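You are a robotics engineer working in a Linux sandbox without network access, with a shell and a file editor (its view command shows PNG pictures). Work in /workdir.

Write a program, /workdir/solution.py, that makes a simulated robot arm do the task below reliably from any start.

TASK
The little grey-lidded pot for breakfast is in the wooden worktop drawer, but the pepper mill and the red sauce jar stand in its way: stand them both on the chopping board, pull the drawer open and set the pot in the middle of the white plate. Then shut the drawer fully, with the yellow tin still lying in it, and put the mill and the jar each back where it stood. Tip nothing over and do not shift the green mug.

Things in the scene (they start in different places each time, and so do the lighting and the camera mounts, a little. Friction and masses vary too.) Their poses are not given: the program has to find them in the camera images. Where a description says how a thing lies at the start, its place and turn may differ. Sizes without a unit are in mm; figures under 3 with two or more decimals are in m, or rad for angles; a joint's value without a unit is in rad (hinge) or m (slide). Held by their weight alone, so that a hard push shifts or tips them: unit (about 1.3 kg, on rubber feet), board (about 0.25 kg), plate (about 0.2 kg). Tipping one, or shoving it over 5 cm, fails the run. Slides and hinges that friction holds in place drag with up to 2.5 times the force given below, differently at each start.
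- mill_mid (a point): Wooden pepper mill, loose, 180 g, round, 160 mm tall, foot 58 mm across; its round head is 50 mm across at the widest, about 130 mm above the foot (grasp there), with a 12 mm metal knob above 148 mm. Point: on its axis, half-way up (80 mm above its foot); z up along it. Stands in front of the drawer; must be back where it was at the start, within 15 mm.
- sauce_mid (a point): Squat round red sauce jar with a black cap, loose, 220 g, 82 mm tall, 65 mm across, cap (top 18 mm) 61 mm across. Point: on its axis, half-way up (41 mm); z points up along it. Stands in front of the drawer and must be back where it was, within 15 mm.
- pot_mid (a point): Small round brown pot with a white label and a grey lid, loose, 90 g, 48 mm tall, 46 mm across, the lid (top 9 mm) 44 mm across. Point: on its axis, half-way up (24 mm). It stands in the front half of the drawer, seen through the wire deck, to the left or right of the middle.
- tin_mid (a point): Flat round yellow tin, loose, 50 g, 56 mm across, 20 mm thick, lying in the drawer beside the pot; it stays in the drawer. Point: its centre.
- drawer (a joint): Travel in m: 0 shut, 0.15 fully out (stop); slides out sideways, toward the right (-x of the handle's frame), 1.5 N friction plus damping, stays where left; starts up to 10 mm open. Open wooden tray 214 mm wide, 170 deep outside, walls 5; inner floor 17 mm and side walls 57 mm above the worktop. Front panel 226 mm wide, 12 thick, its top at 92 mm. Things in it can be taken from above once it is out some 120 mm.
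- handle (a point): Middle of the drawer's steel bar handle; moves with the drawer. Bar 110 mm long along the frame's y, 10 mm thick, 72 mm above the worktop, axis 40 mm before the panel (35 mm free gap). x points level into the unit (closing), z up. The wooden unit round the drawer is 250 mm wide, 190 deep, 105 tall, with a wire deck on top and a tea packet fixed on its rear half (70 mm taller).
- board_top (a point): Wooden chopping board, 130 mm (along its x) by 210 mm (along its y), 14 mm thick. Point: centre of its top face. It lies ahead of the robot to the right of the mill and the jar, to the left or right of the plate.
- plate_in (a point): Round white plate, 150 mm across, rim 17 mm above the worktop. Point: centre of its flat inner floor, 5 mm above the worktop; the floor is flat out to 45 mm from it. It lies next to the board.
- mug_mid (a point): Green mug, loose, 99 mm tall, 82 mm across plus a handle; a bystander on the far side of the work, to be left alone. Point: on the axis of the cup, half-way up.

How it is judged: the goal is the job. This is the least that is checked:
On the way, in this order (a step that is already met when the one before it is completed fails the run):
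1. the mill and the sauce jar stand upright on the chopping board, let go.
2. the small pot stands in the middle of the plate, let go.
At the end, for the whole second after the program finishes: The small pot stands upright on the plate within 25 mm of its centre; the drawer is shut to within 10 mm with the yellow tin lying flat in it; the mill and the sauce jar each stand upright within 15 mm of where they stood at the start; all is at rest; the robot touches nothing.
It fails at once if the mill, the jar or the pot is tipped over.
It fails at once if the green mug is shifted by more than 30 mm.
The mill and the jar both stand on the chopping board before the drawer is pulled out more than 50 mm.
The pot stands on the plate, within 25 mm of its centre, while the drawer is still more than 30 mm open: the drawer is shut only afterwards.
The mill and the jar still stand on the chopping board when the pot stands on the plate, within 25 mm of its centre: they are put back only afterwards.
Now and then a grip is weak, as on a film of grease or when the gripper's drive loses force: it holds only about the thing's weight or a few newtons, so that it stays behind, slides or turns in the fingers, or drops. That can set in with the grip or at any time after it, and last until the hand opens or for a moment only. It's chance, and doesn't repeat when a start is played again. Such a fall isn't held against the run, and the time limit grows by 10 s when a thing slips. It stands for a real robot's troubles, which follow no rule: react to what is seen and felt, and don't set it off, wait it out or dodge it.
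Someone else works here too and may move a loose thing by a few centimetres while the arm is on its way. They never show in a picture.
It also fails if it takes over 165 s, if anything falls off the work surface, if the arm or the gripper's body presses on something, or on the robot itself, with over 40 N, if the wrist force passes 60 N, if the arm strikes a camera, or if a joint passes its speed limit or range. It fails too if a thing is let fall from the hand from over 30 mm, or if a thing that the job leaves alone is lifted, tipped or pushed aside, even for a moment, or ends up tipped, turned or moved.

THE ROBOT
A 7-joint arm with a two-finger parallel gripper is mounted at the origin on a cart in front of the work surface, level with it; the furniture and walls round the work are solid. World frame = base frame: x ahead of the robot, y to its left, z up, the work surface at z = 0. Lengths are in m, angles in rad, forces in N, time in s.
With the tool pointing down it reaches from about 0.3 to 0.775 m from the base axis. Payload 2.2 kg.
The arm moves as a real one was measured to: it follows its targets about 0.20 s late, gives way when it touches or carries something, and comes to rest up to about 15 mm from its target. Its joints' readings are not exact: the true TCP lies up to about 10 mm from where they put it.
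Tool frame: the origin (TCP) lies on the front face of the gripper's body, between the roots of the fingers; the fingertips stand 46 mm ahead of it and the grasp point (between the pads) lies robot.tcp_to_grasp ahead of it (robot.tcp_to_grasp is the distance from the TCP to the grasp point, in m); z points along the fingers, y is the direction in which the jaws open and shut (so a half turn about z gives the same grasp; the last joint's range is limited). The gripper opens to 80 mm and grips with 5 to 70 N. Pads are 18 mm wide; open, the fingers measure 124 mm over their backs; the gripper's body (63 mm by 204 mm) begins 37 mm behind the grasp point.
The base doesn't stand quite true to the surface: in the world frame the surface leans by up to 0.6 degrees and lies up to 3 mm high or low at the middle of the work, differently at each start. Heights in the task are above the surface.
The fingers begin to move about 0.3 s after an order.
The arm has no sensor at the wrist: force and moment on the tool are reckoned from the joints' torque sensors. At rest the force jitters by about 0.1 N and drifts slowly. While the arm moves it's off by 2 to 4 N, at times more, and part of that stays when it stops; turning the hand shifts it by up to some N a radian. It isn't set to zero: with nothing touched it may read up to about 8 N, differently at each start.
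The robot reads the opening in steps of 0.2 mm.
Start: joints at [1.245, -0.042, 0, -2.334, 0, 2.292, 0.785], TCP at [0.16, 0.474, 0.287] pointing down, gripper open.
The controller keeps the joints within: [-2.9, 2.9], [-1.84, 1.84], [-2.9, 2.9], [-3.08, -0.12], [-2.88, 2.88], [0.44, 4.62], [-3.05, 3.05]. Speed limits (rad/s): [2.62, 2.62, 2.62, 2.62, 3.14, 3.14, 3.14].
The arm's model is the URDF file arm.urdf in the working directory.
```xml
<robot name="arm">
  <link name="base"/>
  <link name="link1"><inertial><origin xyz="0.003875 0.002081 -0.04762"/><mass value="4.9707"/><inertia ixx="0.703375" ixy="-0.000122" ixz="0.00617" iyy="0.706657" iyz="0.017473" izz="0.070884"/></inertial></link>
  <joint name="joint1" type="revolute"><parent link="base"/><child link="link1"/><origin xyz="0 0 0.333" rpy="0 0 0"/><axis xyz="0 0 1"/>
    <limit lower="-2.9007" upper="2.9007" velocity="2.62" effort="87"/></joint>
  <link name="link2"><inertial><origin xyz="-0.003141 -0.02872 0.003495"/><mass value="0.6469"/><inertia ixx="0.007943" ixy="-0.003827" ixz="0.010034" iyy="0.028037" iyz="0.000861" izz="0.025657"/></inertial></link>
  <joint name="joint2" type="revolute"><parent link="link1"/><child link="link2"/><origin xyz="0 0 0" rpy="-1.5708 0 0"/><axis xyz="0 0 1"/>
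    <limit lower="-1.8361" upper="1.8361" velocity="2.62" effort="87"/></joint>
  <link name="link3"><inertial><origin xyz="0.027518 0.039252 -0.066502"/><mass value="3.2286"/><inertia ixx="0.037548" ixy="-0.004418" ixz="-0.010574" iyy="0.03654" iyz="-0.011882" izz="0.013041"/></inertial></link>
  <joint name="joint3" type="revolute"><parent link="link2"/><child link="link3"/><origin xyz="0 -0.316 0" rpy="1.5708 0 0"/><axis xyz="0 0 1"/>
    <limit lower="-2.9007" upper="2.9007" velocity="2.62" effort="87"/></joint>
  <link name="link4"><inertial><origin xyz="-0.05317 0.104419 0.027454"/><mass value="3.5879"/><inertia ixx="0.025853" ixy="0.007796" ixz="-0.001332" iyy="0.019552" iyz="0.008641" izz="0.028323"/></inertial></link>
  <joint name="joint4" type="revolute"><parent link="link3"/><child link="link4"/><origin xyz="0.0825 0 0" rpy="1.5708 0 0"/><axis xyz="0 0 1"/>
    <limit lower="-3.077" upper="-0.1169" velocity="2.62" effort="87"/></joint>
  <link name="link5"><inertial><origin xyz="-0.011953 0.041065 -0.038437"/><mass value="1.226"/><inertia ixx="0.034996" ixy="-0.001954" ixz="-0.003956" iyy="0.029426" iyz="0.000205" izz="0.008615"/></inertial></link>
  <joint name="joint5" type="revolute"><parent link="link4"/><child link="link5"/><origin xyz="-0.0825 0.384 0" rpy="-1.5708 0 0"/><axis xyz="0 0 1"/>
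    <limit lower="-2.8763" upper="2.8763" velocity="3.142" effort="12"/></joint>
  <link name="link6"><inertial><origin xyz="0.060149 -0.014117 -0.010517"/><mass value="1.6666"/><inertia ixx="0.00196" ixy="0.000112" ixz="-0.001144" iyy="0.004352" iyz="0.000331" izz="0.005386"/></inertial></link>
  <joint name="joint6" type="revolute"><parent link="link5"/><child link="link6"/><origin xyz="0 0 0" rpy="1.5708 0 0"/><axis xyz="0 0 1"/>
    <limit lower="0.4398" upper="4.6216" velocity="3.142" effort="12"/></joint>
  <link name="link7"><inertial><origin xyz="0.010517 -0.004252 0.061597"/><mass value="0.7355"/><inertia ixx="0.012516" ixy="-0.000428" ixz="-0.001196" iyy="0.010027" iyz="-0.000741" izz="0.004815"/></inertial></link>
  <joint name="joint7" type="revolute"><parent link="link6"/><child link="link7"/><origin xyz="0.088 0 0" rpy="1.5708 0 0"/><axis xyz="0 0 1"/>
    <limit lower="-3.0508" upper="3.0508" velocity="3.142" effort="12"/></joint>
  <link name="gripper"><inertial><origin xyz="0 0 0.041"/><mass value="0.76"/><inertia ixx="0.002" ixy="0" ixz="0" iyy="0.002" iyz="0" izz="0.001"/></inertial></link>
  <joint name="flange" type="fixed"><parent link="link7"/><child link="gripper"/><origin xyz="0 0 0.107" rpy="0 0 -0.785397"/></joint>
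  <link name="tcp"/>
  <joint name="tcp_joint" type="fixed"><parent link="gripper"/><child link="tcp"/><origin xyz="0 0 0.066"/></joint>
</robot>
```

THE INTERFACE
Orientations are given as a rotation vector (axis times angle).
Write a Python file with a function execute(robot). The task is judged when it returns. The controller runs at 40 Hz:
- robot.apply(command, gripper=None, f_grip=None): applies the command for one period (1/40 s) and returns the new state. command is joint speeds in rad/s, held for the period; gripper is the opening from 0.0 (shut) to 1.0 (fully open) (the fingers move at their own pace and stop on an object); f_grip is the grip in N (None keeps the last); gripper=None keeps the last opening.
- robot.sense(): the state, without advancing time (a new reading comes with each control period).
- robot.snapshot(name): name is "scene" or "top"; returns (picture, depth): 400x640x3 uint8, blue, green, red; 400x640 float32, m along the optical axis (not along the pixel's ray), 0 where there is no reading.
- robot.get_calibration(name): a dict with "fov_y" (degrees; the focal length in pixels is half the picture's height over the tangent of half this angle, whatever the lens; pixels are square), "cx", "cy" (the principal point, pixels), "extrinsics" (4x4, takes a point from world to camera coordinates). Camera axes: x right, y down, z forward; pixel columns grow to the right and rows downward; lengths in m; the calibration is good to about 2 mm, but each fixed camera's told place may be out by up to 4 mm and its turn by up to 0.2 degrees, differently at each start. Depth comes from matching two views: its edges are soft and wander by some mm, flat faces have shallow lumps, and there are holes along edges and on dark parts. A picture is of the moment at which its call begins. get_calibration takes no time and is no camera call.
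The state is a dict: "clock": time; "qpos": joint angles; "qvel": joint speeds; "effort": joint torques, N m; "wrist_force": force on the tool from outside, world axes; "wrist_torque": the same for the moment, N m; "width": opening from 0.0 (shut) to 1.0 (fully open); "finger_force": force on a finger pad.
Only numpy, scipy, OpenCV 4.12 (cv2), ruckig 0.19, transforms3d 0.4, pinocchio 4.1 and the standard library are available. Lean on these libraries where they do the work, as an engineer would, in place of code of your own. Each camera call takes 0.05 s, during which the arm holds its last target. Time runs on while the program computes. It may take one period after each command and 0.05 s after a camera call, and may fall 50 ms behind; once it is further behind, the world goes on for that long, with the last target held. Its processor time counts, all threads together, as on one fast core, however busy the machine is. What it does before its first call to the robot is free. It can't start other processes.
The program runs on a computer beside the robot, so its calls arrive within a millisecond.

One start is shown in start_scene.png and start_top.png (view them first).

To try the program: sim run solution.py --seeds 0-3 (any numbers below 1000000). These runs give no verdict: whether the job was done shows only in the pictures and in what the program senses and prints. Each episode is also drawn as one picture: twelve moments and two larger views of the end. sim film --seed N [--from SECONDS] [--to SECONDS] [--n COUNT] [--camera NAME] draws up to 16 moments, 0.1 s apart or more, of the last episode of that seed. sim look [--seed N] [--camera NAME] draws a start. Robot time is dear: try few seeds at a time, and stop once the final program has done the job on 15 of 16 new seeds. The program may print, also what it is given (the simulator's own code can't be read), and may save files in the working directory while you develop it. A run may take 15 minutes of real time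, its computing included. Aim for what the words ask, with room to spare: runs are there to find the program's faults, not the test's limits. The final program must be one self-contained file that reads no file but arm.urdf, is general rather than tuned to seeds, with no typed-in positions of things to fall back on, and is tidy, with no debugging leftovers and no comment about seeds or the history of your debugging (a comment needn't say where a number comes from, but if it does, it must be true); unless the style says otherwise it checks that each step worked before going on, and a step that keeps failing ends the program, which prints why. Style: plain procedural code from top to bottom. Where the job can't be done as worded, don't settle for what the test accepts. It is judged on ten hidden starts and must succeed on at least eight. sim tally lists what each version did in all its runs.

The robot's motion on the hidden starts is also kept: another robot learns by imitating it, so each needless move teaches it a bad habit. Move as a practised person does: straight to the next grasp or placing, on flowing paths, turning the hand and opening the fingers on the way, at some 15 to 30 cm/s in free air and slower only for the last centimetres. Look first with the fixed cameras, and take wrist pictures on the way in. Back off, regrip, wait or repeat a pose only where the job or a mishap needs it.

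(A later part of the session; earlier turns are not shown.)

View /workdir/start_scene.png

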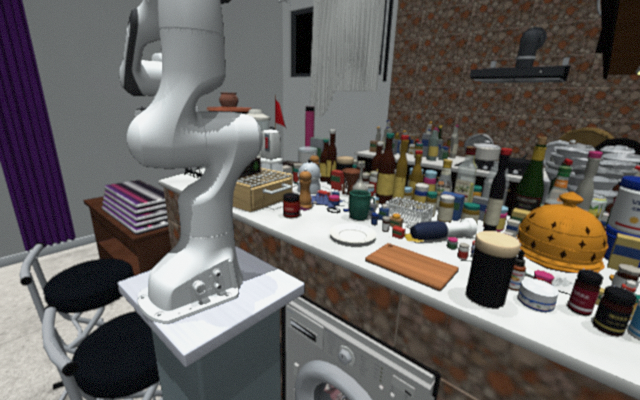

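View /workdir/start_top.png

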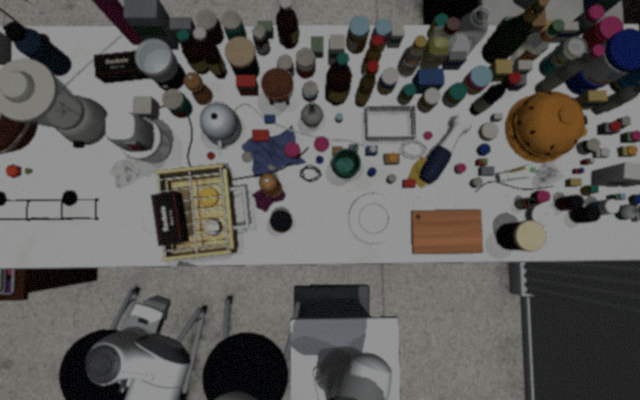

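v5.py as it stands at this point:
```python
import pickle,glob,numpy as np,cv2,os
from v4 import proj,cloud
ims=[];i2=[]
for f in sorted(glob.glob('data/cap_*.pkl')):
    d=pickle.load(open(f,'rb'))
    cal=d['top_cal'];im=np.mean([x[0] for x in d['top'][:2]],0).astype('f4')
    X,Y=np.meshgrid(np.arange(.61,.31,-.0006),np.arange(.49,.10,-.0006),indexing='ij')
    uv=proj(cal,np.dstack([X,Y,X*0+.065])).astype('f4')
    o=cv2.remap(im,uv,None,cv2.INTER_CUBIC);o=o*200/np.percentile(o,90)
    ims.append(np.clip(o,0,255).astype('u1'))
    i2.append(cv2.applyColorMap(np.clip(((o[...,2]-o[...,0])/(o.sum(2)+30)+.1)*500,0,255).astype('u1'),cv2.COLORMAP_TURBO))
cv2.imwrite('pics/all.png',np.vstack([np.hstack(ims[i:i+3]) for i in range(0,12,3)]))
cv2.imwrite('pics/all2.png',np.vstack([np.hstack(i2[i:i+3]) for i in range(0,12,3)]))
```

```bash
cd /workdir; cat > part1.py <<'E'
"""Fetch the pot from the drawer, moving the mill and the jar out of its way and back.

Everything is reckoned in the work frame: the world as the top camera sees it, levelled so
that the worktop is z = 0. The dark cap on the wrist, seen in the same pictures, tells where
the hand really is in that frame. A hand pose is (x, y, z, yaw, lean) of the grasp point.
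"""
from types import SimpleNamespace

import cv2
import numpy as np
import pinocchio as pin
from ruckig import InputParameter, Ruckig, Trajectory
from scipy.optimize import least_squares
from scipy.spatial.transform import Rotation

cv2.setNumThreads(1)

# Round things: size, where and how wide they are gripped, and the (radius, height) rings
# that make up the outline seen from above (for the mill, that of its knob).
THINGS = {
    "mill": SimpleNamespace(height=0.160, radius=0.029, grip_z=0.132, grip_width=0.050,
                            rings=[(0.006, 0.156)]),
    "jar": SimpleNamespace(height=0.082, radius=0.0325, grip_z=0.071, grip_width=0.061,
                           rings=[(0.0305, 0.082), (0.0325, 0.060), (0.0325, 0.008)]),
    "pot": SimpleNamespace(height=0.048, radius=0.023, grip_z=0.039, grip_width=0.046,
                           rings=[(0.022, 0.048), (0.023, 0.036), (0.023, 0.012)]),
}
MUG_HEIGHT, MUG_RADIUS, MUG_WITH_HANDLE = 0.099, 0.041, 0.07
BOARD_SIZE, BOARD_TOP = np.array([0.210, 0.130]), 0.014
PLATE_RADIUS, PLATE_RIM, PLATE_FLAT, PLATE_FLOOR = 0.075, 0.017, 0.043, 0.005
TIN_RADIUS, TIN_HEIGHT = 0.028, 0.020

# The unit's frame has its origin in the middle of its front: u points out, v along the handle.
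UNIT_DEPTH, UNIT_HALF_WIDTH, UNIT_TOP = 0.190, 0.125, 0.105
DECK_WIRES = (-0.016, -0.105)  # u of the two cross wires of the deck
PANEL_HALF_WIDTH, PANEL_THICK, PANEL_TOP = 0.113, 0.012, 0.092
TRAY_HALF_WIDTH, TRAY_FLOOR, TRAY_WALL = 0.102, 0.017, 0.057
BAR_OUT, BAR_Z, BAR_RADIUS, BAR_HALF_LENGTH = 0.040, 0.072, 0.005, 0.060

# The cap on the wrist, on the tool's axis: heights are above the grasp point.
CAP_TOP, CAP_RINGS = 0.283, [(0.0325, 0.277)]

WORK_AREA = np.array([[0.30, -0.50], [0.70, 0.70]])  # the worktop within reach
CELL = 0.002  # grain of the search for things
NUDGE = 0.06  # how far from its last known place a thing is looked for


class Failure(Exception):
    """A step of the job that cannot be completed."""


# ---------------------------------------------------------------- pictures

def camera_model(calibration, level=np.eye(4)):
    """Projection matrix, position and pixel rays of a camera in the frame given by `level`."""
    focal = 200 / np.tan(np.radians(calibration["fov_y"]) / 2)
    lens = np.array([[focal, 0, calibration["cx"]], [0, focal, calibration["cy"]], [0, 0, 1]])
    pose = level @ np.linalg.inv(calibration["extrinsics"])
    rows, columns = np.mgrid[:400, :640]
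    rays = np.dstack([columns, rows, np.ones_like(rows)]) @ (pose[:3, :3] @ np.linalg.inv(lens)).T
    return SimpleNamespace(matrix=lens @ np.linalg.inv(pose)[:3], position=pose[:3, 3],
                           rays=rays.astype(np.float32))


def make_view(camera, picture, depth):
    """The per-pixel measures that things are told by; `warmth` is little changed by shadows."""
    blue, green, red = cv2.split(picture.astype(np.float32))
    total = blue + green + red + 30
    light, warmth = total / 3 - 10, (red - blue) / total
    height = np.where(depth > 0, depth * camera.rays[..., 2] + float(camera.position[2]), np.nan)
    worktop = np.abs(height[::4, ::4]) < 0.01
    return SimpleNamespace(
        camera=camera, depth=depth, height=height, green=(green - red) / total,
        light=light / np.median(light[::4, ::4][worktop]),
        warmth=warmth - np.median(warmth[::4, ::4][worktop]))


def cloud(view, mask):
    """The points of the masked pixels that have a depth reading."""
    mask = mask & (view.depth > 0)
    return view.camera.position + view.camera.rays[mask] * view.depth[mask][:, None]


def sample(view, image, points):
    """Values of an image at the pixels where an (m, n, 3) array of points is seen."""
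    pixels = cv2.perspectiveTransform(points.astype(np.float32), view.camera.matrix)
    return cv2.remap(np.asarray(image, np.float32), pixels, None, cv2.INTER_LINEAR)


def grid(half_size, step):
    """Level offsets (x, y, 0) on a grid round the origin."""
    nx, ny = np.round(np.broadcast_to(half_size, 2) / step).astype(int)
    x, y = np.mgrid[-nx:nx + 1, -ny:ny + 1] * step
    return np.dstack([x, y, np.zeros_like(x)])


def turn(angle):
    return Rotation.from_euler("z", angle).as_matrix()


def disc(radius, band=0.012):
    """Template of a disc, with negative weights in a band round it."""
    distance = np.linalg.norm(grid(radius + band + 0.004, CELL), axis=2)
    inside = distance < radius
    around = (distance > radius + 0.004) & (distance < radius + band + 0.004)
    return inside / inside.sum() - around / around.sum()


def box(size, angle):
    """Template of a turned rectangle, with negative weights in a band round it."""
    beyond = (np.abs(grid(size.max() / 2 + 0.03, CELL) @ turn(angle))[..., :2] - size / 2).max(axis=2)
    inside, around = beyond < 0, (beyond > 0) & (beyond < 0.012)
    return inside / inside.sum() - around / around.sum()


def match(view, image, template, centre, reach):
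    """Best place for a level template within `reach` of `centre`, and its score."""
    rim = template.shape[0] // 2
    points = centre + grid(reach + rim * CELL, CELL)
    scores = cv2.matchTemplate(sample(view, image, points), template.astype(np.float32), cv2.TM_CCORR)
    row, column = np.unravel_index(scores.argmax(), scores.shape)
    return points[row + rim, column + rim], scores[row, column]


def fit_edges(view, image, contrast, points, normals, shifts):
    """The shift that best lays model edges on steps up in the image, and its score (to 1)."""
    shifts = shifts.reshape(-1, 1, 3)
    step = (sample(view, image, points + 0.002 * normals + shifts)
            - sample(view, image, points - 0.002 * normals + shifts))
    scores = (step / (np.abs(step) + contrast)).mean(axis=1)
    return shifts[scores.argmax(), 0], scores.max()


def round_outline(view, foot, rings, axes=np.eye(3)):
    """Edge points and outward normals of a round thing as the camera sees it."""
    angles = np.linspace(0, 2 * np.pi, 48, endpoint=False)
    normals = np.column_stack([np.cos(angles), np.sin(angles), np.zeros(48)]) @ axes.T
    radii, heights = np.array(rings).T
    sight = foot + heights.mean() * axes[:, 2] - view.camera.position
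    slant = normals @ sight / -(axes[:, 2] @ sight)
    outermost = np.argmax(radii + slant[:, None] * heights, axis=1)
    return foot + radii[outermost, None] * normals + heights[outermost, None] * axes[:, 2], normals


def straight_edges(lines):
    """Edge points and normals along (start, end, normal) lines."""
    points = [np.linspace(start, end, 24) for start, end, _ in lines]
    return np.vstack(points), np.repeat([normal for _, _, normal in lines], 24, axis=0).astype(float)


def covered(view, centre, radius):
    """The share of a level disc that the arm, or anything well above the disc, hides."""
    above = cv2.dilate((view.height > max(centre[2] + 0.04, UNIT_TOP + 0.015)).astype(np.uint8),
                       np.ones((5, 5), np.uint8))
    offsets = grid(radius, radius / 8)
    return sample(view, above, centre + offsets)[np.linalg.norm(offsets, axis=2) <= radius].mean()


def between(view, low, high):
    """1 where the height lies in a range, 0 where it does not, a half where it is unknown."""
    return ((view.height > low) & (view.height < high)) + np.float32(0.5) * (view.depth == 0)


# ---------------------------------------------------------------- finding things

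def find_thing(view, name, foot, reach):
    """The foot of the upright mill, jar or pot near `foot`, or None if it is not plainly seen."""
    thing = THINGS[name]
    top = foot[2] + thing.height
    if name == "mill":
        like = between(view, top - 0.048, top + 0.03) * (view.warmth > 0.08)
        radius, level, image, contrast = 0.022, top - 0.025, view.warmth, 0.05
    elif name == "jar":
        like = between(view, top - 0.025, top + 0.025) * (view.light < 0.4)
        radius, level, image, contrast = 0.028, top, view.light, 0.05
    else:
        like = between(view, top - 0.022, top + 0.03) * (np.abs(view.warmth) < 0.035)
        radius, level = 0.021, top
        image, contrast = view.warmth, 0.03
    rough, score = match(view, like, disc(radius), np.r_[foot[:2], level], reach)
    if score < 0.4 or covered(view, np.r_[rough[:2], top], thing.radius) > 0.1:
        return None
    rough[2] = foot[2]
    shift, sharpness = fit_edges(view, image, contrast, *round_outline(view, rough, thing.rings),
                                 grid(0.008, 0.0008))
    return rough + shift if sharpness > 0.2 else rough


def find_mug(view, foot, reach):
    centre, score = match(view, view.green > 0.06, disc(MUG_RADIUS), np.r_[foot[:2], MUG_HEIGHT], reach)
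    return np.r_[centre[:2], 0] if score > 0.6 else None


def find_plate(view, foot, reach):
    """The plate is found by its shallow dish in the depth picture, then by its edges."""
    pale = (np.abs(view.warmth) < 0.06) & (view.light > 0.4) & (np.abs(view.height) < 0.03)
    distance = np.linalg.norm(grid(PLATE_RADIUS + 0.018, CELL), axis=2)
    rim = (distance > 0.055) & (distance < PLATE_RADIUS - 0.002)
    around = (distance > PLATE_RADIUS + 0.004) & (distance < PLATE_RADIUS + 0.018)
    inner = distance < PLATE_FLAT
    template = rim / rim.sum() - 0.7 * around / around.sum() - 0.3 * inner / inner.sum()
    rough, score = match(view, np.where(pale, view.height, 0), template, np.r_[foot[:2], PLATE_RIM], reach)
    if score < 0.005 or covered(view, rough, PLATE_RADIUS) > 0.1:
        return None
    rough[2] = 0
    slope = np.hypot(cv2.Sobel(view.light, -1, 1, 0), cv2.Sobel(view.light, -1, 0, 1))
    points = np.vstack([round_outline(view, rough, [ring])[0]
                        for ring in ((PLATE_RADIUS, PLATE_RIM), (PLATE_FLAT, PLATE_FLOOR))])
    shifts = grid(0.008, 0.001).reshape(-1, 1, 3)
    strength = np.minimum(sample(view, slope, points + shifts), 0.3).mean(axis=1)
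    return rough + shifts[strength.argmax(), 0]


def find_board(view, foot, reach, angles):
    """The board's foot and the direction of its long side, or None."""
    like = (view.warmth > 0.08) & (view.height < 0.035)
    fits = [(*match(view, like, box(BOARD_SIZE, angle), np.r_[foot[:2], BOARD_TOP], reach), angle)
            for angle in angles]
    centre, score, angle = max(fits, key=lambda fit: fit[1])
    return (np.r_[centre[:2], 0], angle) if score > 0.75 else None


def largest_patch(view, mask):
    """Centre of the largest patch of a mask over the work area, and its long side's direction."""
    points = view.camera.position + view.camera.rays * view.depth[..., None]
    inside = ((points[..., :2] > WORK_AREA[0]) & (points[..., :2] < WORK_AREA[1])).all(axis=2)
    closed = cv2.morphologyEx((mask & inside).astype(np.uint8), cv2.MORPH_CLOSE, np.ones((7, 7)))
    count, labels, stats, _ = cv2.connectedComponentsWithStats(closed)
    if count < 2:
        raise Failure("the unit or the board is not in the top picture")
    patch = mask & inside & (labels == 1 + stats[1:, cv2.CC_STAT_AREA].argmax())
    centre, (first, second), degrees = cv2.minAreaRect(points[patch][:, :2].astype(np.float32))
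    return np.r_[centre, 0], np.radians(degrees + 90 * (second > first))


def find_unit(view):
    """Origin and axes of the unit, from its side walls and the cross wires of its deck."""
    centre, along = largest_patch(view, (view.warmth > 0.04) & (view.height > 0.045) & (view.height < 0.125))
    outward = along + np.pi / 2 * (1 if np.cos(along) < 0 else -1)
    lines = [((-0.18, side * UNIT_HALF_WIDTH, UNIT_TOP), (-0.01, side * UNIT_HALF_WIDTH, UNIT_TOP),
              (0, -side, 0)) for side in (-1, 1)]
    lines += [((u + side * 0.003, -0.1, UNIT_TOP), (u + side * 0.003, 0.1, UNIT_TOP), (side, 0, 0))
              for u in DECK_WIRES for side in (-1, 1)]
    points, normals = straight_edges(lines)
    origin = centre + turn(outward)[:, 0] * UNIT_DEPTH / 2
    for swing, reach, step in ((0.08, 0.024, 0.002), (0.016, 0.003, 0.0005)):
        fits = [(*fit_edges(view, view.warmth, 0.03, origin + points @ turn(angle).T,
                            normals @ turn(angle).T, grid(reach, step)), angle)
                for angle in outward + np.linspace(-swing, swing, 9)]
        shift, score, outward = max(fits, key=lambda fit: fit[1])
        origin = origin + shift
    if score < 0.3:
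        raise Failure("the drawer unit cannot be made out")
    return SimpleNamespace(origin=origin, axes=turn(outward), yaw=(outward - np.pi) % (2 * np.pi))


def in_unit(unit, u, v=0.0, z=0.0):
    return unit.origin + unit.axes @ [u, v, z]


def find_drawer(view, unit, low, high):
    """How far the drawer is out, from the outline of its front panel, or None if hidden."""
    facing = (view.camera.position - in_unit(unit, (low + high) / 2)) @ unit.axes[:, 0] > 0
    z = 0.006 if facing else PANEL_TOP
    points, normals = straight_edges([((0, side * 0.002, z), (0, side * 0.105, z), (-1, 0, 0))
                                      for side in (-1, 1)])
    shifts = np.arange(low, high, 0.0005)[:, None] * unit.axes[:, 0]
    shift, score = fit_edges(view, view.warmth, 0.03, unit.origin + points @ unit.axes.T,
                             normals @ unit.axes.T, shifts)
    out = shift @ unit.axes[:, 0]
    if score < 0.3 or covered(view, in_unit(unit, out, 0, PANEL_TOP), 0.05) > 0.1:
        return None
    return out


def find_cap(view, hand, axes):
    """Where the grasp point would be by the cap on the wrist alone, or None."""
    near = cloud(view, np.abs(view.height - hand[2] - CAP_TOP) < 0.04)
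    up = axes * [1, -1, -1]
    for reach, step in ((0.02, 0.002), (0.002, 0.0004)):
        shift, score = fit_edges(view, view.light, 0.08, *round_outline(view, hand, CAP_RINGS, up),
                                 grid(reach, step))
        hand = hand + shift
        local = (near - hand) @ up
        top = local[np.hypot(local[:, 0], local[:, 1]) < 0.018, 2]
        if len(top) < 50:
            return None
        sight = hand + CAP_TOP * up[:, 2] - view.camera.position
        hand = hand + sight / (sight @ up[:, 2]) * (np.median(top) - CAP_TOP)
    return hand if score > 0.5 else None


def level_worktop(calibration, depth):
    """The transform from the world frame to the work frame."""
    camera = camera_model(calibration)
    points = (camera.position + camera.rays * depth[..., None])[::2, ::2].reshape(-1, 3)
    points = points[((points[:, :2] > WORK_AREA[0] + 0.03) & (points[:, :2] < WORK_AREA[1])).all(axis=1)
                    & (np.abs(points[:, 2]) < 0.025)]
    terms = np.column_stack([points[:, :2], np.ones(len(points))])
    a, b, c = least_squares(lambda plane: terms @ plane - points[:, 2], np.zeros(3),
                            loss="cauchy", f_scale=0.003).x
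    level = np.eye(4)
    level[:3, :3], level[2, 3] = Rotation.from_rotvec([-b, a, 0]).as_matrix(), -c
    return level
E
cat > t1.py <<'E'
import pickle,glob,time
from part1 import *
import part1
np.set_printoptions(suppress=True,linewidth=200,precision=4)
log=[]
om,of=part1.match,part1.fit_edges
def m(*a):
    r=om(*a);log.append('m%.3f'%r[1]);return r
def f_(*a):
    r=of(*a);log.append('e%.2f(%.1f,%.1f)'%(r[1],*(r[0][:2]*1e3)));return r
part1.match=m;part1.fit_edges=f_
def L(n,r): print('  ',n,r,log[-2:]);log.clear();return r
ims=[]
for f in sorted(glob.glob('data/cap_*.pkl')):
    d=pickle.load(open(f,'rb'));im,dep=d['top'][0];t=time.process_time()
    lv=level_worktop(d['top_cal'],dep);cam=camera_model(d['top_cal'],lv);v=make_view(cam,im,dep)
    print(f)
    u=find_unit(v);L('unit',(u.origin,np.degrees(u.yaw)));out=L('out',find_drawer(v,u,-.01,.025))
    p={n:L(n,find_thing(v,n,in_unit(u,.14),np.array([.12,.08]))) for n in('mill','jar')}
    p['pot']=L('pot',find_thing(v,'pot',in_unit(u,out-.055,0,TRAY_FLOOR),np.array([.08,.035])))
    print('     ',[np.round((x-u.origin)@u.axes-[out,0,0],3) for x in p.values() if x is not None])
    c=np.r_[WORK_AREA.mean(0),0];r=np.diff(WORK_AREA,axis=0)[0]/2
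    mug=L('mug',find_mug(v,c,r));pl=L('plate',find_plate(v,c,r-.04))
    bc,ba=largest_patch(v,(v.warmth>.08)&(v.height<.035)&(v.height>0));b=L('board',find_board(v,bc,.02,[ba]))
    print(time.process_time()-t)
    g=grid(np.array([.16,.53]),.0011)[::-1,::-1]+[.46,.11,.05]
    big=cv2.resize(im,None,fx=4,fy=4,interpolation=cv2.INTER_CUBIC);big=cv2.convertScaleAbs(big,alpha=1.3)
    def dr(P,col=(0,255,0)):
        for q in cv2.perspectiveTransform(np.array(P,'f4')[None],cam.matrix)[0]: cv2.circle(big,(int(round(q[0]*4+1.5)),int(round(q[1]*4+1.5))),1,col,-1)
    for n,x in p.items():
        if x is not None: dr(round_outline(v,x,THINGS[n].rings)[0][::2])
    if mug is not None: dr(round_outline(v,mug,[(.041,.099)])[0],(0,0,255))
    if pl is not None: dr(round_outline(v,pl,[(.075,.017)])[0][::2],(0,0,255));dr(round_outline(v,pl,[(PLATE_FLAT,.005)])[0][::3],(0,0,255))
    if b: dr([b[0]+turn(b[1])@[sx*.105,sy*.065,.014] for sx in(-1,0,1) for sy in(-1,0,1)])
    dr([in_unit(u,out+.04,y,.072) for y in np.linspace(-.055,.055,9)],(0,0,255));dr([in_unit(u,out,y,.092) for y in np.linspace(-.113,.113,13)],(0,0,255))
    dr([in_unit(u,x,y,.105) for y in(-.125,.125) for x in np.linspace(-.19,0,9)]);dr([in_unit(u,x,y,.105) for y in np.linspace(-.1,.1,9) for x in DECK_WIRES])
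    c=cv2.perspectiveTransform(np.array([[[.46,.11,.05]]],'f4'),cam.matrix)[0,0]*4
    ims.append(cv2.getRectSubPix(big,(1500,480),(float(c[0]),float(c[1]))))
for i in range(3): cv2.imwrite('pics/d%d.png'%i,np.vstack(ims[4*i:4*i+4]))
E
python3 t1.py
```

View /workdir/pics/d0.png

```text
data/cap_0.06982.pkl
   unit (array([0.4604, 0.2773, 0.    ]), np.float64(91.48724381179315)) ['e0.57(1.0,1.0)', 'e0.56(1.5,1.0)']
   out -0.009499999999999998 ['e0.50(-0.2,9.5)']
   mill [0.5212 0.1469 0.    ] ['m0.644', 'e0.68(3.2,1.6)']
   jar [0.4096 0.1573 0.    ] ['m0.892', 'e0.85(1.6,4.0)']
   pot [0.4107 0.351  0.017 ] ['m0.904', 'e0.55(0.0,3.2)']
      [array([0.141, 0.057, 0.   ]), array([ 0.128, -0.054,  0.   ]), array([-0.065, -0.048,  0.017])]
   mug None ['m0.464']
   plate [ 0.427 -0.359  0.   ] ['m0.008']
   board (array([ 0.4243, -0.0645,  0.    ]), np.float64(1.5843396109351695)) ['m0.945']
2.850696093
data/cap_0.07355.pkl
   unit (array([0.4654, 0.3319, 0.    ]), np.float64(90.3997045740275)) ['e0.62(1.5,1.0)', 'e0.62(2.0,1.0)']
   out -0.010000000000000004 ['e0.57(-0.1,10.0)']
   mill [0.52   0.2075 0.    ] ['m0.776', 'e0.73(-2.4,1.6)']
   jar [0.4172 0.2203 0.    ] ['m0.909', 'e0.87(0.8,2.4)']
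   pot [0.4174 0.4029 0.017 ] ['m0.928', 'e0.65(-1.6,4.0)']
      [array([0.135, 0.054, 0.   ]), array([ 0.121, -0.049,  0.   ]), array([-0.061, -0.048,  0.017])]
   mug [ 0.586 -0.01   0.   ] ['m0.848']
   plate [ 0.393 -0.35   0.   ] ['m0.008']
   board (array([ 0.4492, -0.055 ,  0.    ]), np.float64(1.5789049792418342)) ['m0.944']
1.8377779310000015
data/cap_0.08220.pkl
   unit (array([0.4658, 0.2801, 0.    ]), np.float64(89.51174536786726)) ['e0.59(1.5,0.0)', 'e0.57(2.0,0.0)']
   out -0.009999999999999998 ['e0.55(0.1,10.0)']
   mill [0.409  0.1521 0.    ] ['m0.749', 'e0.68(-1.6,0.0)']
   jar [0.515  0.1697 0.    ] ['m0.929', 'e0.76(2.4,1.6)']
   pot [0.5079 0.3467 0.017 ] ['m0.851', 'e0.63(1.6,1.6)']
      [array([ 0.138, -0.056,  0.   ]), array([0.12, 0.05, 0.  ]), array([-0.057,  0.042,  0.017])]
   mug [0.59  0.008 0.   ] ['m0.652']
   plate [ 0.419 -0.262  0.   ] ['m0.009']
   board (array([ 0.4553, -0.0357,  0.    ]), np.float64(1.5419646785175898)) ['m0.952']
1.382385911
data/cap_0.08736.pkl
   unit (array([0.4522, 0.2493, 0.    ]), np.float64(88.44432099458757)) ['e0.63(1.5,0.5)', 'e0.62(1.5,0.5)']
   out -0.01 ['e0.55(0.3,10.0)']
   mill [0.4004 0.137  0.    ] ['m0.837', 'e0.70(0.0,1.6)']
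   jar [0.504 0.129 0.   ] ['m0.805', 'e0.85(1.6,1.6)']
   pot [0.4055 0.3171 0.017 ] ['m0.872', 'e0.59(1.6,4.8)']
      [array([ 0.124, -0.049,  0.   ]), array([0.129, 0.055, 0.   ]), array([-0.056, -0.048,  0.017])]
   mug [ 0.58  -0.012  0.   ] ['m0.869']
   plate [ 0.402 -0.261  0.   ] ['m0.009']
   board (array([ 0.4414, -0.0419,  0.    ]), np.float64(1.5803249320022805)) ['m0.947']
0.5805862309999981
data/cap_0.09161.pkl
   unit (array([0.4663, 0.3621, 0.    ]), np.float64(96.9821090698242)) ['e0.55(0.0,-0.5)', 'e0.53(0.5,-0.5)']
   out -0.01 ['e0.53(-1.2,9.9)']
   mill [0.5314 0.2375 0.    ] ['m0.735', 'e0.71(0.0,2.4)']
   jar [0.4246 0.2331 0.    ] ['m0.864', 'e0.85(-0.8,4.0)']
   pot [0.506  0.4354 0.017 ] ['m0.927', 'e0.62(1.6,4.8)']
      [array([0.142, 0.049, 0.   ]), array([ 0.133, -0.057,  0.   ]), array([-0.058,  0.048,  0.017])]
   mug [0.48  0.118 0.   ] ['m0.823']
   plate [ 0.466 -0.02   0.   ] ['m0.009']
   board (array([ 0.4372, -0.2282,  0.    ]), np.float64(1.6066071299262707)) ['m0.940']
0.20393721900000017
data/cap_0.09397.pkl
   unit (array([0.4623, 0.3259, 0.    ]), np.float64(95.60075139999388)) ['e0.54(0.5,0.0)', 'e0.52(1.0,0.0)']
   out -0.006499999999999997 ['e0.56(-0.6,6.5)']
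   mill [0.4247 0.1962 0.    ] ['m0.774', 'e0.74(0.8,1.6)']
   jar [0.5287 0.2042 0.    ] ['m0.868', 'e0.76(0.8,-2.4)']
   pot [0.4103 0.3968 0.017 ] ['m0.875', 'e0.57(0.0,5.6)']
      [array([ 0.132, -0.05 ,  0.   ]), array([0.134, 0.054, 0.   ]), array([-0.069, -0.045,  0.017])]
   mug [ 0.548 -0.006  0.   ] ['m0.838']
   plate [ 0.419 -0.106  0.   ] ['m0.010']
   board (array([ 0.3929, -0.3132,  0.    ]), np.float64(1.518108347788769)) ['m0.951']
0.20228965499999774
data/cap_0.09580.pkl
   unit (array([0.4543, 0.3075, 0.    ]), np.float64(88.76036071777341)) ['e0.61(1.0,-0.5)', 'e0.59(1.0,-0.5)']
   out -0.007499999999999998 ['e0.58(0.2,7.5)']
   mill [0.3941 0.1799 0.    ] ['m0.795', 'e0.73(-3.2,2.4)']
   jar [0.5009 0.1819 0.    ] ['m0.880', 'e0.77(1.6,-1.6)']
   pot [0.4997 0.3744 0.017 ] ['m0.803', 'e0.57(0.0,6.4)']
      [array([ 0.136, -0.057,  0.   ]), array([0.132, 0.049, 0.   ]), array([-0.06 ,  0.044,  0.017])]
   mug [0.588 0.006 0.   ] ['m0.853']
   plate [ 0.382 -0.279  0.   ] ['m0.009']
   board (array([ 0.4483, -0.0824,  0.    ]), np.float64(1.565667877483731)) ['m0.957']
0.32921128600000316
data/cap_0.09623.pkl
   unit (array([0.4537, 0.3813, 0.    ]), np.float64(90.68199851065171)) ['e0.55(2.5,0.0)', 'e0.53(2.5,0.0)']
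   out -0.009999999999999998 ['e0.43(-0.1,10.0)']
   mill [0.4054 0.2546 0.    ] ['m0.707', 'e0.73(0.0,3.2)']
   jar [0.5074 0.2758 0.    ] ['m0.861', 'e0.79(0.0,6.4)']
   pot [0.4997 0.4547 0.017 ] ['m0.861', 'e0.51(0.8,6.4)']
      [array([ 0.136, -0.05 ,  0.   ]), array([0.116, 0.052, 0.   ]), array([-0.063,  0.047,  0.017])]
   mug [0.554 0.038 0.   ] ['m0.837']
   plate [ 0.427 -0.048  0.   ] ['m0.008']
   board (array([ 0.4081, -0.2474,  0.    ]), np.float64(1.6290979664180454)) ['m0.952']
0.6759781730000007
data/cap_0.09749.pkl
   unit (array([0.4622, 0.3349, 0.    ]), np.float64(93.79738060532601)) ['e0.56(0.0,0.0)', 'e0.54(1.0,0.5)']
   out -0.010000000000000002 ['e0.52(-0.7,10.0)']
   mill [0.4147 0.2072 0.    ] ['m0.753', 'e0.71(-0.8,4.0)']
   jar [0.5235 0.2028 0.    ] ['m0.891', 'e0.79(0.0,-2.4)']
   pot [0.4091 0.4057 0.017 ] ['m0.907', 'e0.60(-0.8,4.0)']
      [array([ 0.134, -0.056,  0.   ]), array([0.146, 0.052, 0.   ]), array([-0.064, -0.048,  0.017])]
   mug [ 0.582 -0.     0.   ] ['m0.834']
   plate [ 0.411 -0.25   0.   ] ['m0.009']
   board (array([0.4588, 0.0048, 0.    ]), np.float64(1.5857169708032286)) ['m0.945']
0.22677520999999956
data/cap_0.10058.pkl
   unit (array([0.4709, 0.2685, 0.    ]), np.float64(95.05741008374618)) ['e0.65(2.0,0.5)', 'e0.64(2.5,0.5)']
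   out -0.008499999999999999 ['e0.69(-0.7,8.5)']
   mill [0.5416 0.1475 0.    ] ['m0.834', 'e0.72(2.4,-1.6)']
   jar [0.424  0.1527 0.    ] ['m0.875', 'e0.86(0.8,1.6)']
   pot [0.4161 0.3414 0.017 ] ['m0.896', 'e0.60(0.8,5.6)']
      [array([0.135, 0.06 , 0.   ]), array([ 0.12 , -0.057,  0.   ]), array([-0.069, -0.048,  0.017])]
   mug [ 0.472 -0.12   0.   ] ['m0.848']
   plate [0.507 0.021 0.   ] ['m0.008']
   board None ['m0.245']
0.7194238550000023
data/cap_0.10065.pkl
   unit (array([0.4541, 0.325 , 0.    ]), np.float64(88.18515388221249)) ['e0.59(1.5,0.5)', 'e0.57(2.0,0.5)']
   out -0.004499999999999994 ['e0.58(0.1,4.5)']
   mill [0.3948 0.2182 0.    ] ['m0.797', 'e0.71(-0.8,3.2)']
   jar [0.5024 0.219  0.    ] ['m0.906', 'e0.74(0.8,8.0)']
   pot [0.4111 0.3992 0.017 ] ['m0.888', 'e0.52(-0.8,4.8)']
      [array([ 0.113, -0.056,  0.   ]), array([0.109, 0.052, 0.   ]), array([-0.068, -0.045,  0.017])]
   mug [ 0.58 -0.01  0.  ] ['m0.877']
   plate [0.447 0.029 0.   ] ['m0.010']
   board None ['m0.290']
0.5122270059999963
data/cap_0.10440.pkl
   unit (array([0.4464, 0.3192, 0.    ]), np.float64(88.83912078136565)) ['e0.60(1.5,0.0)', 'e0.59(2.0,0.0)']
   out -0.007999999999999998 ['e0.59(0.2,8.0)']
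   mill [0.5003 0.2036 0.    ] ['m0.775', 'e0.71(0.8,2.4)']
   jar [0.3943 0.2052 0.    ] ['m0.855', 'e0.82(0.8,4.0)']
   pot [0.4916 0.4113 0.017 ] ['m0.903', 'e0.51(0.0,3.2)']
      [array([0.122, 0.056, 0.   ]), array([ 0.123, -0.05 ,  0.   ]), array([-0.085,  0.043,  0.017])]
   mug [ 0.596 -0.     0.   ] ['m0.870']
   plate [ 0.389 -0.35   0.   ] ['m0.009']
   board (array([0.4362, 0.0167, 0.    ]), np.float64(1.6352734541565326)) ['m0.952']
0.23842926200000392
```

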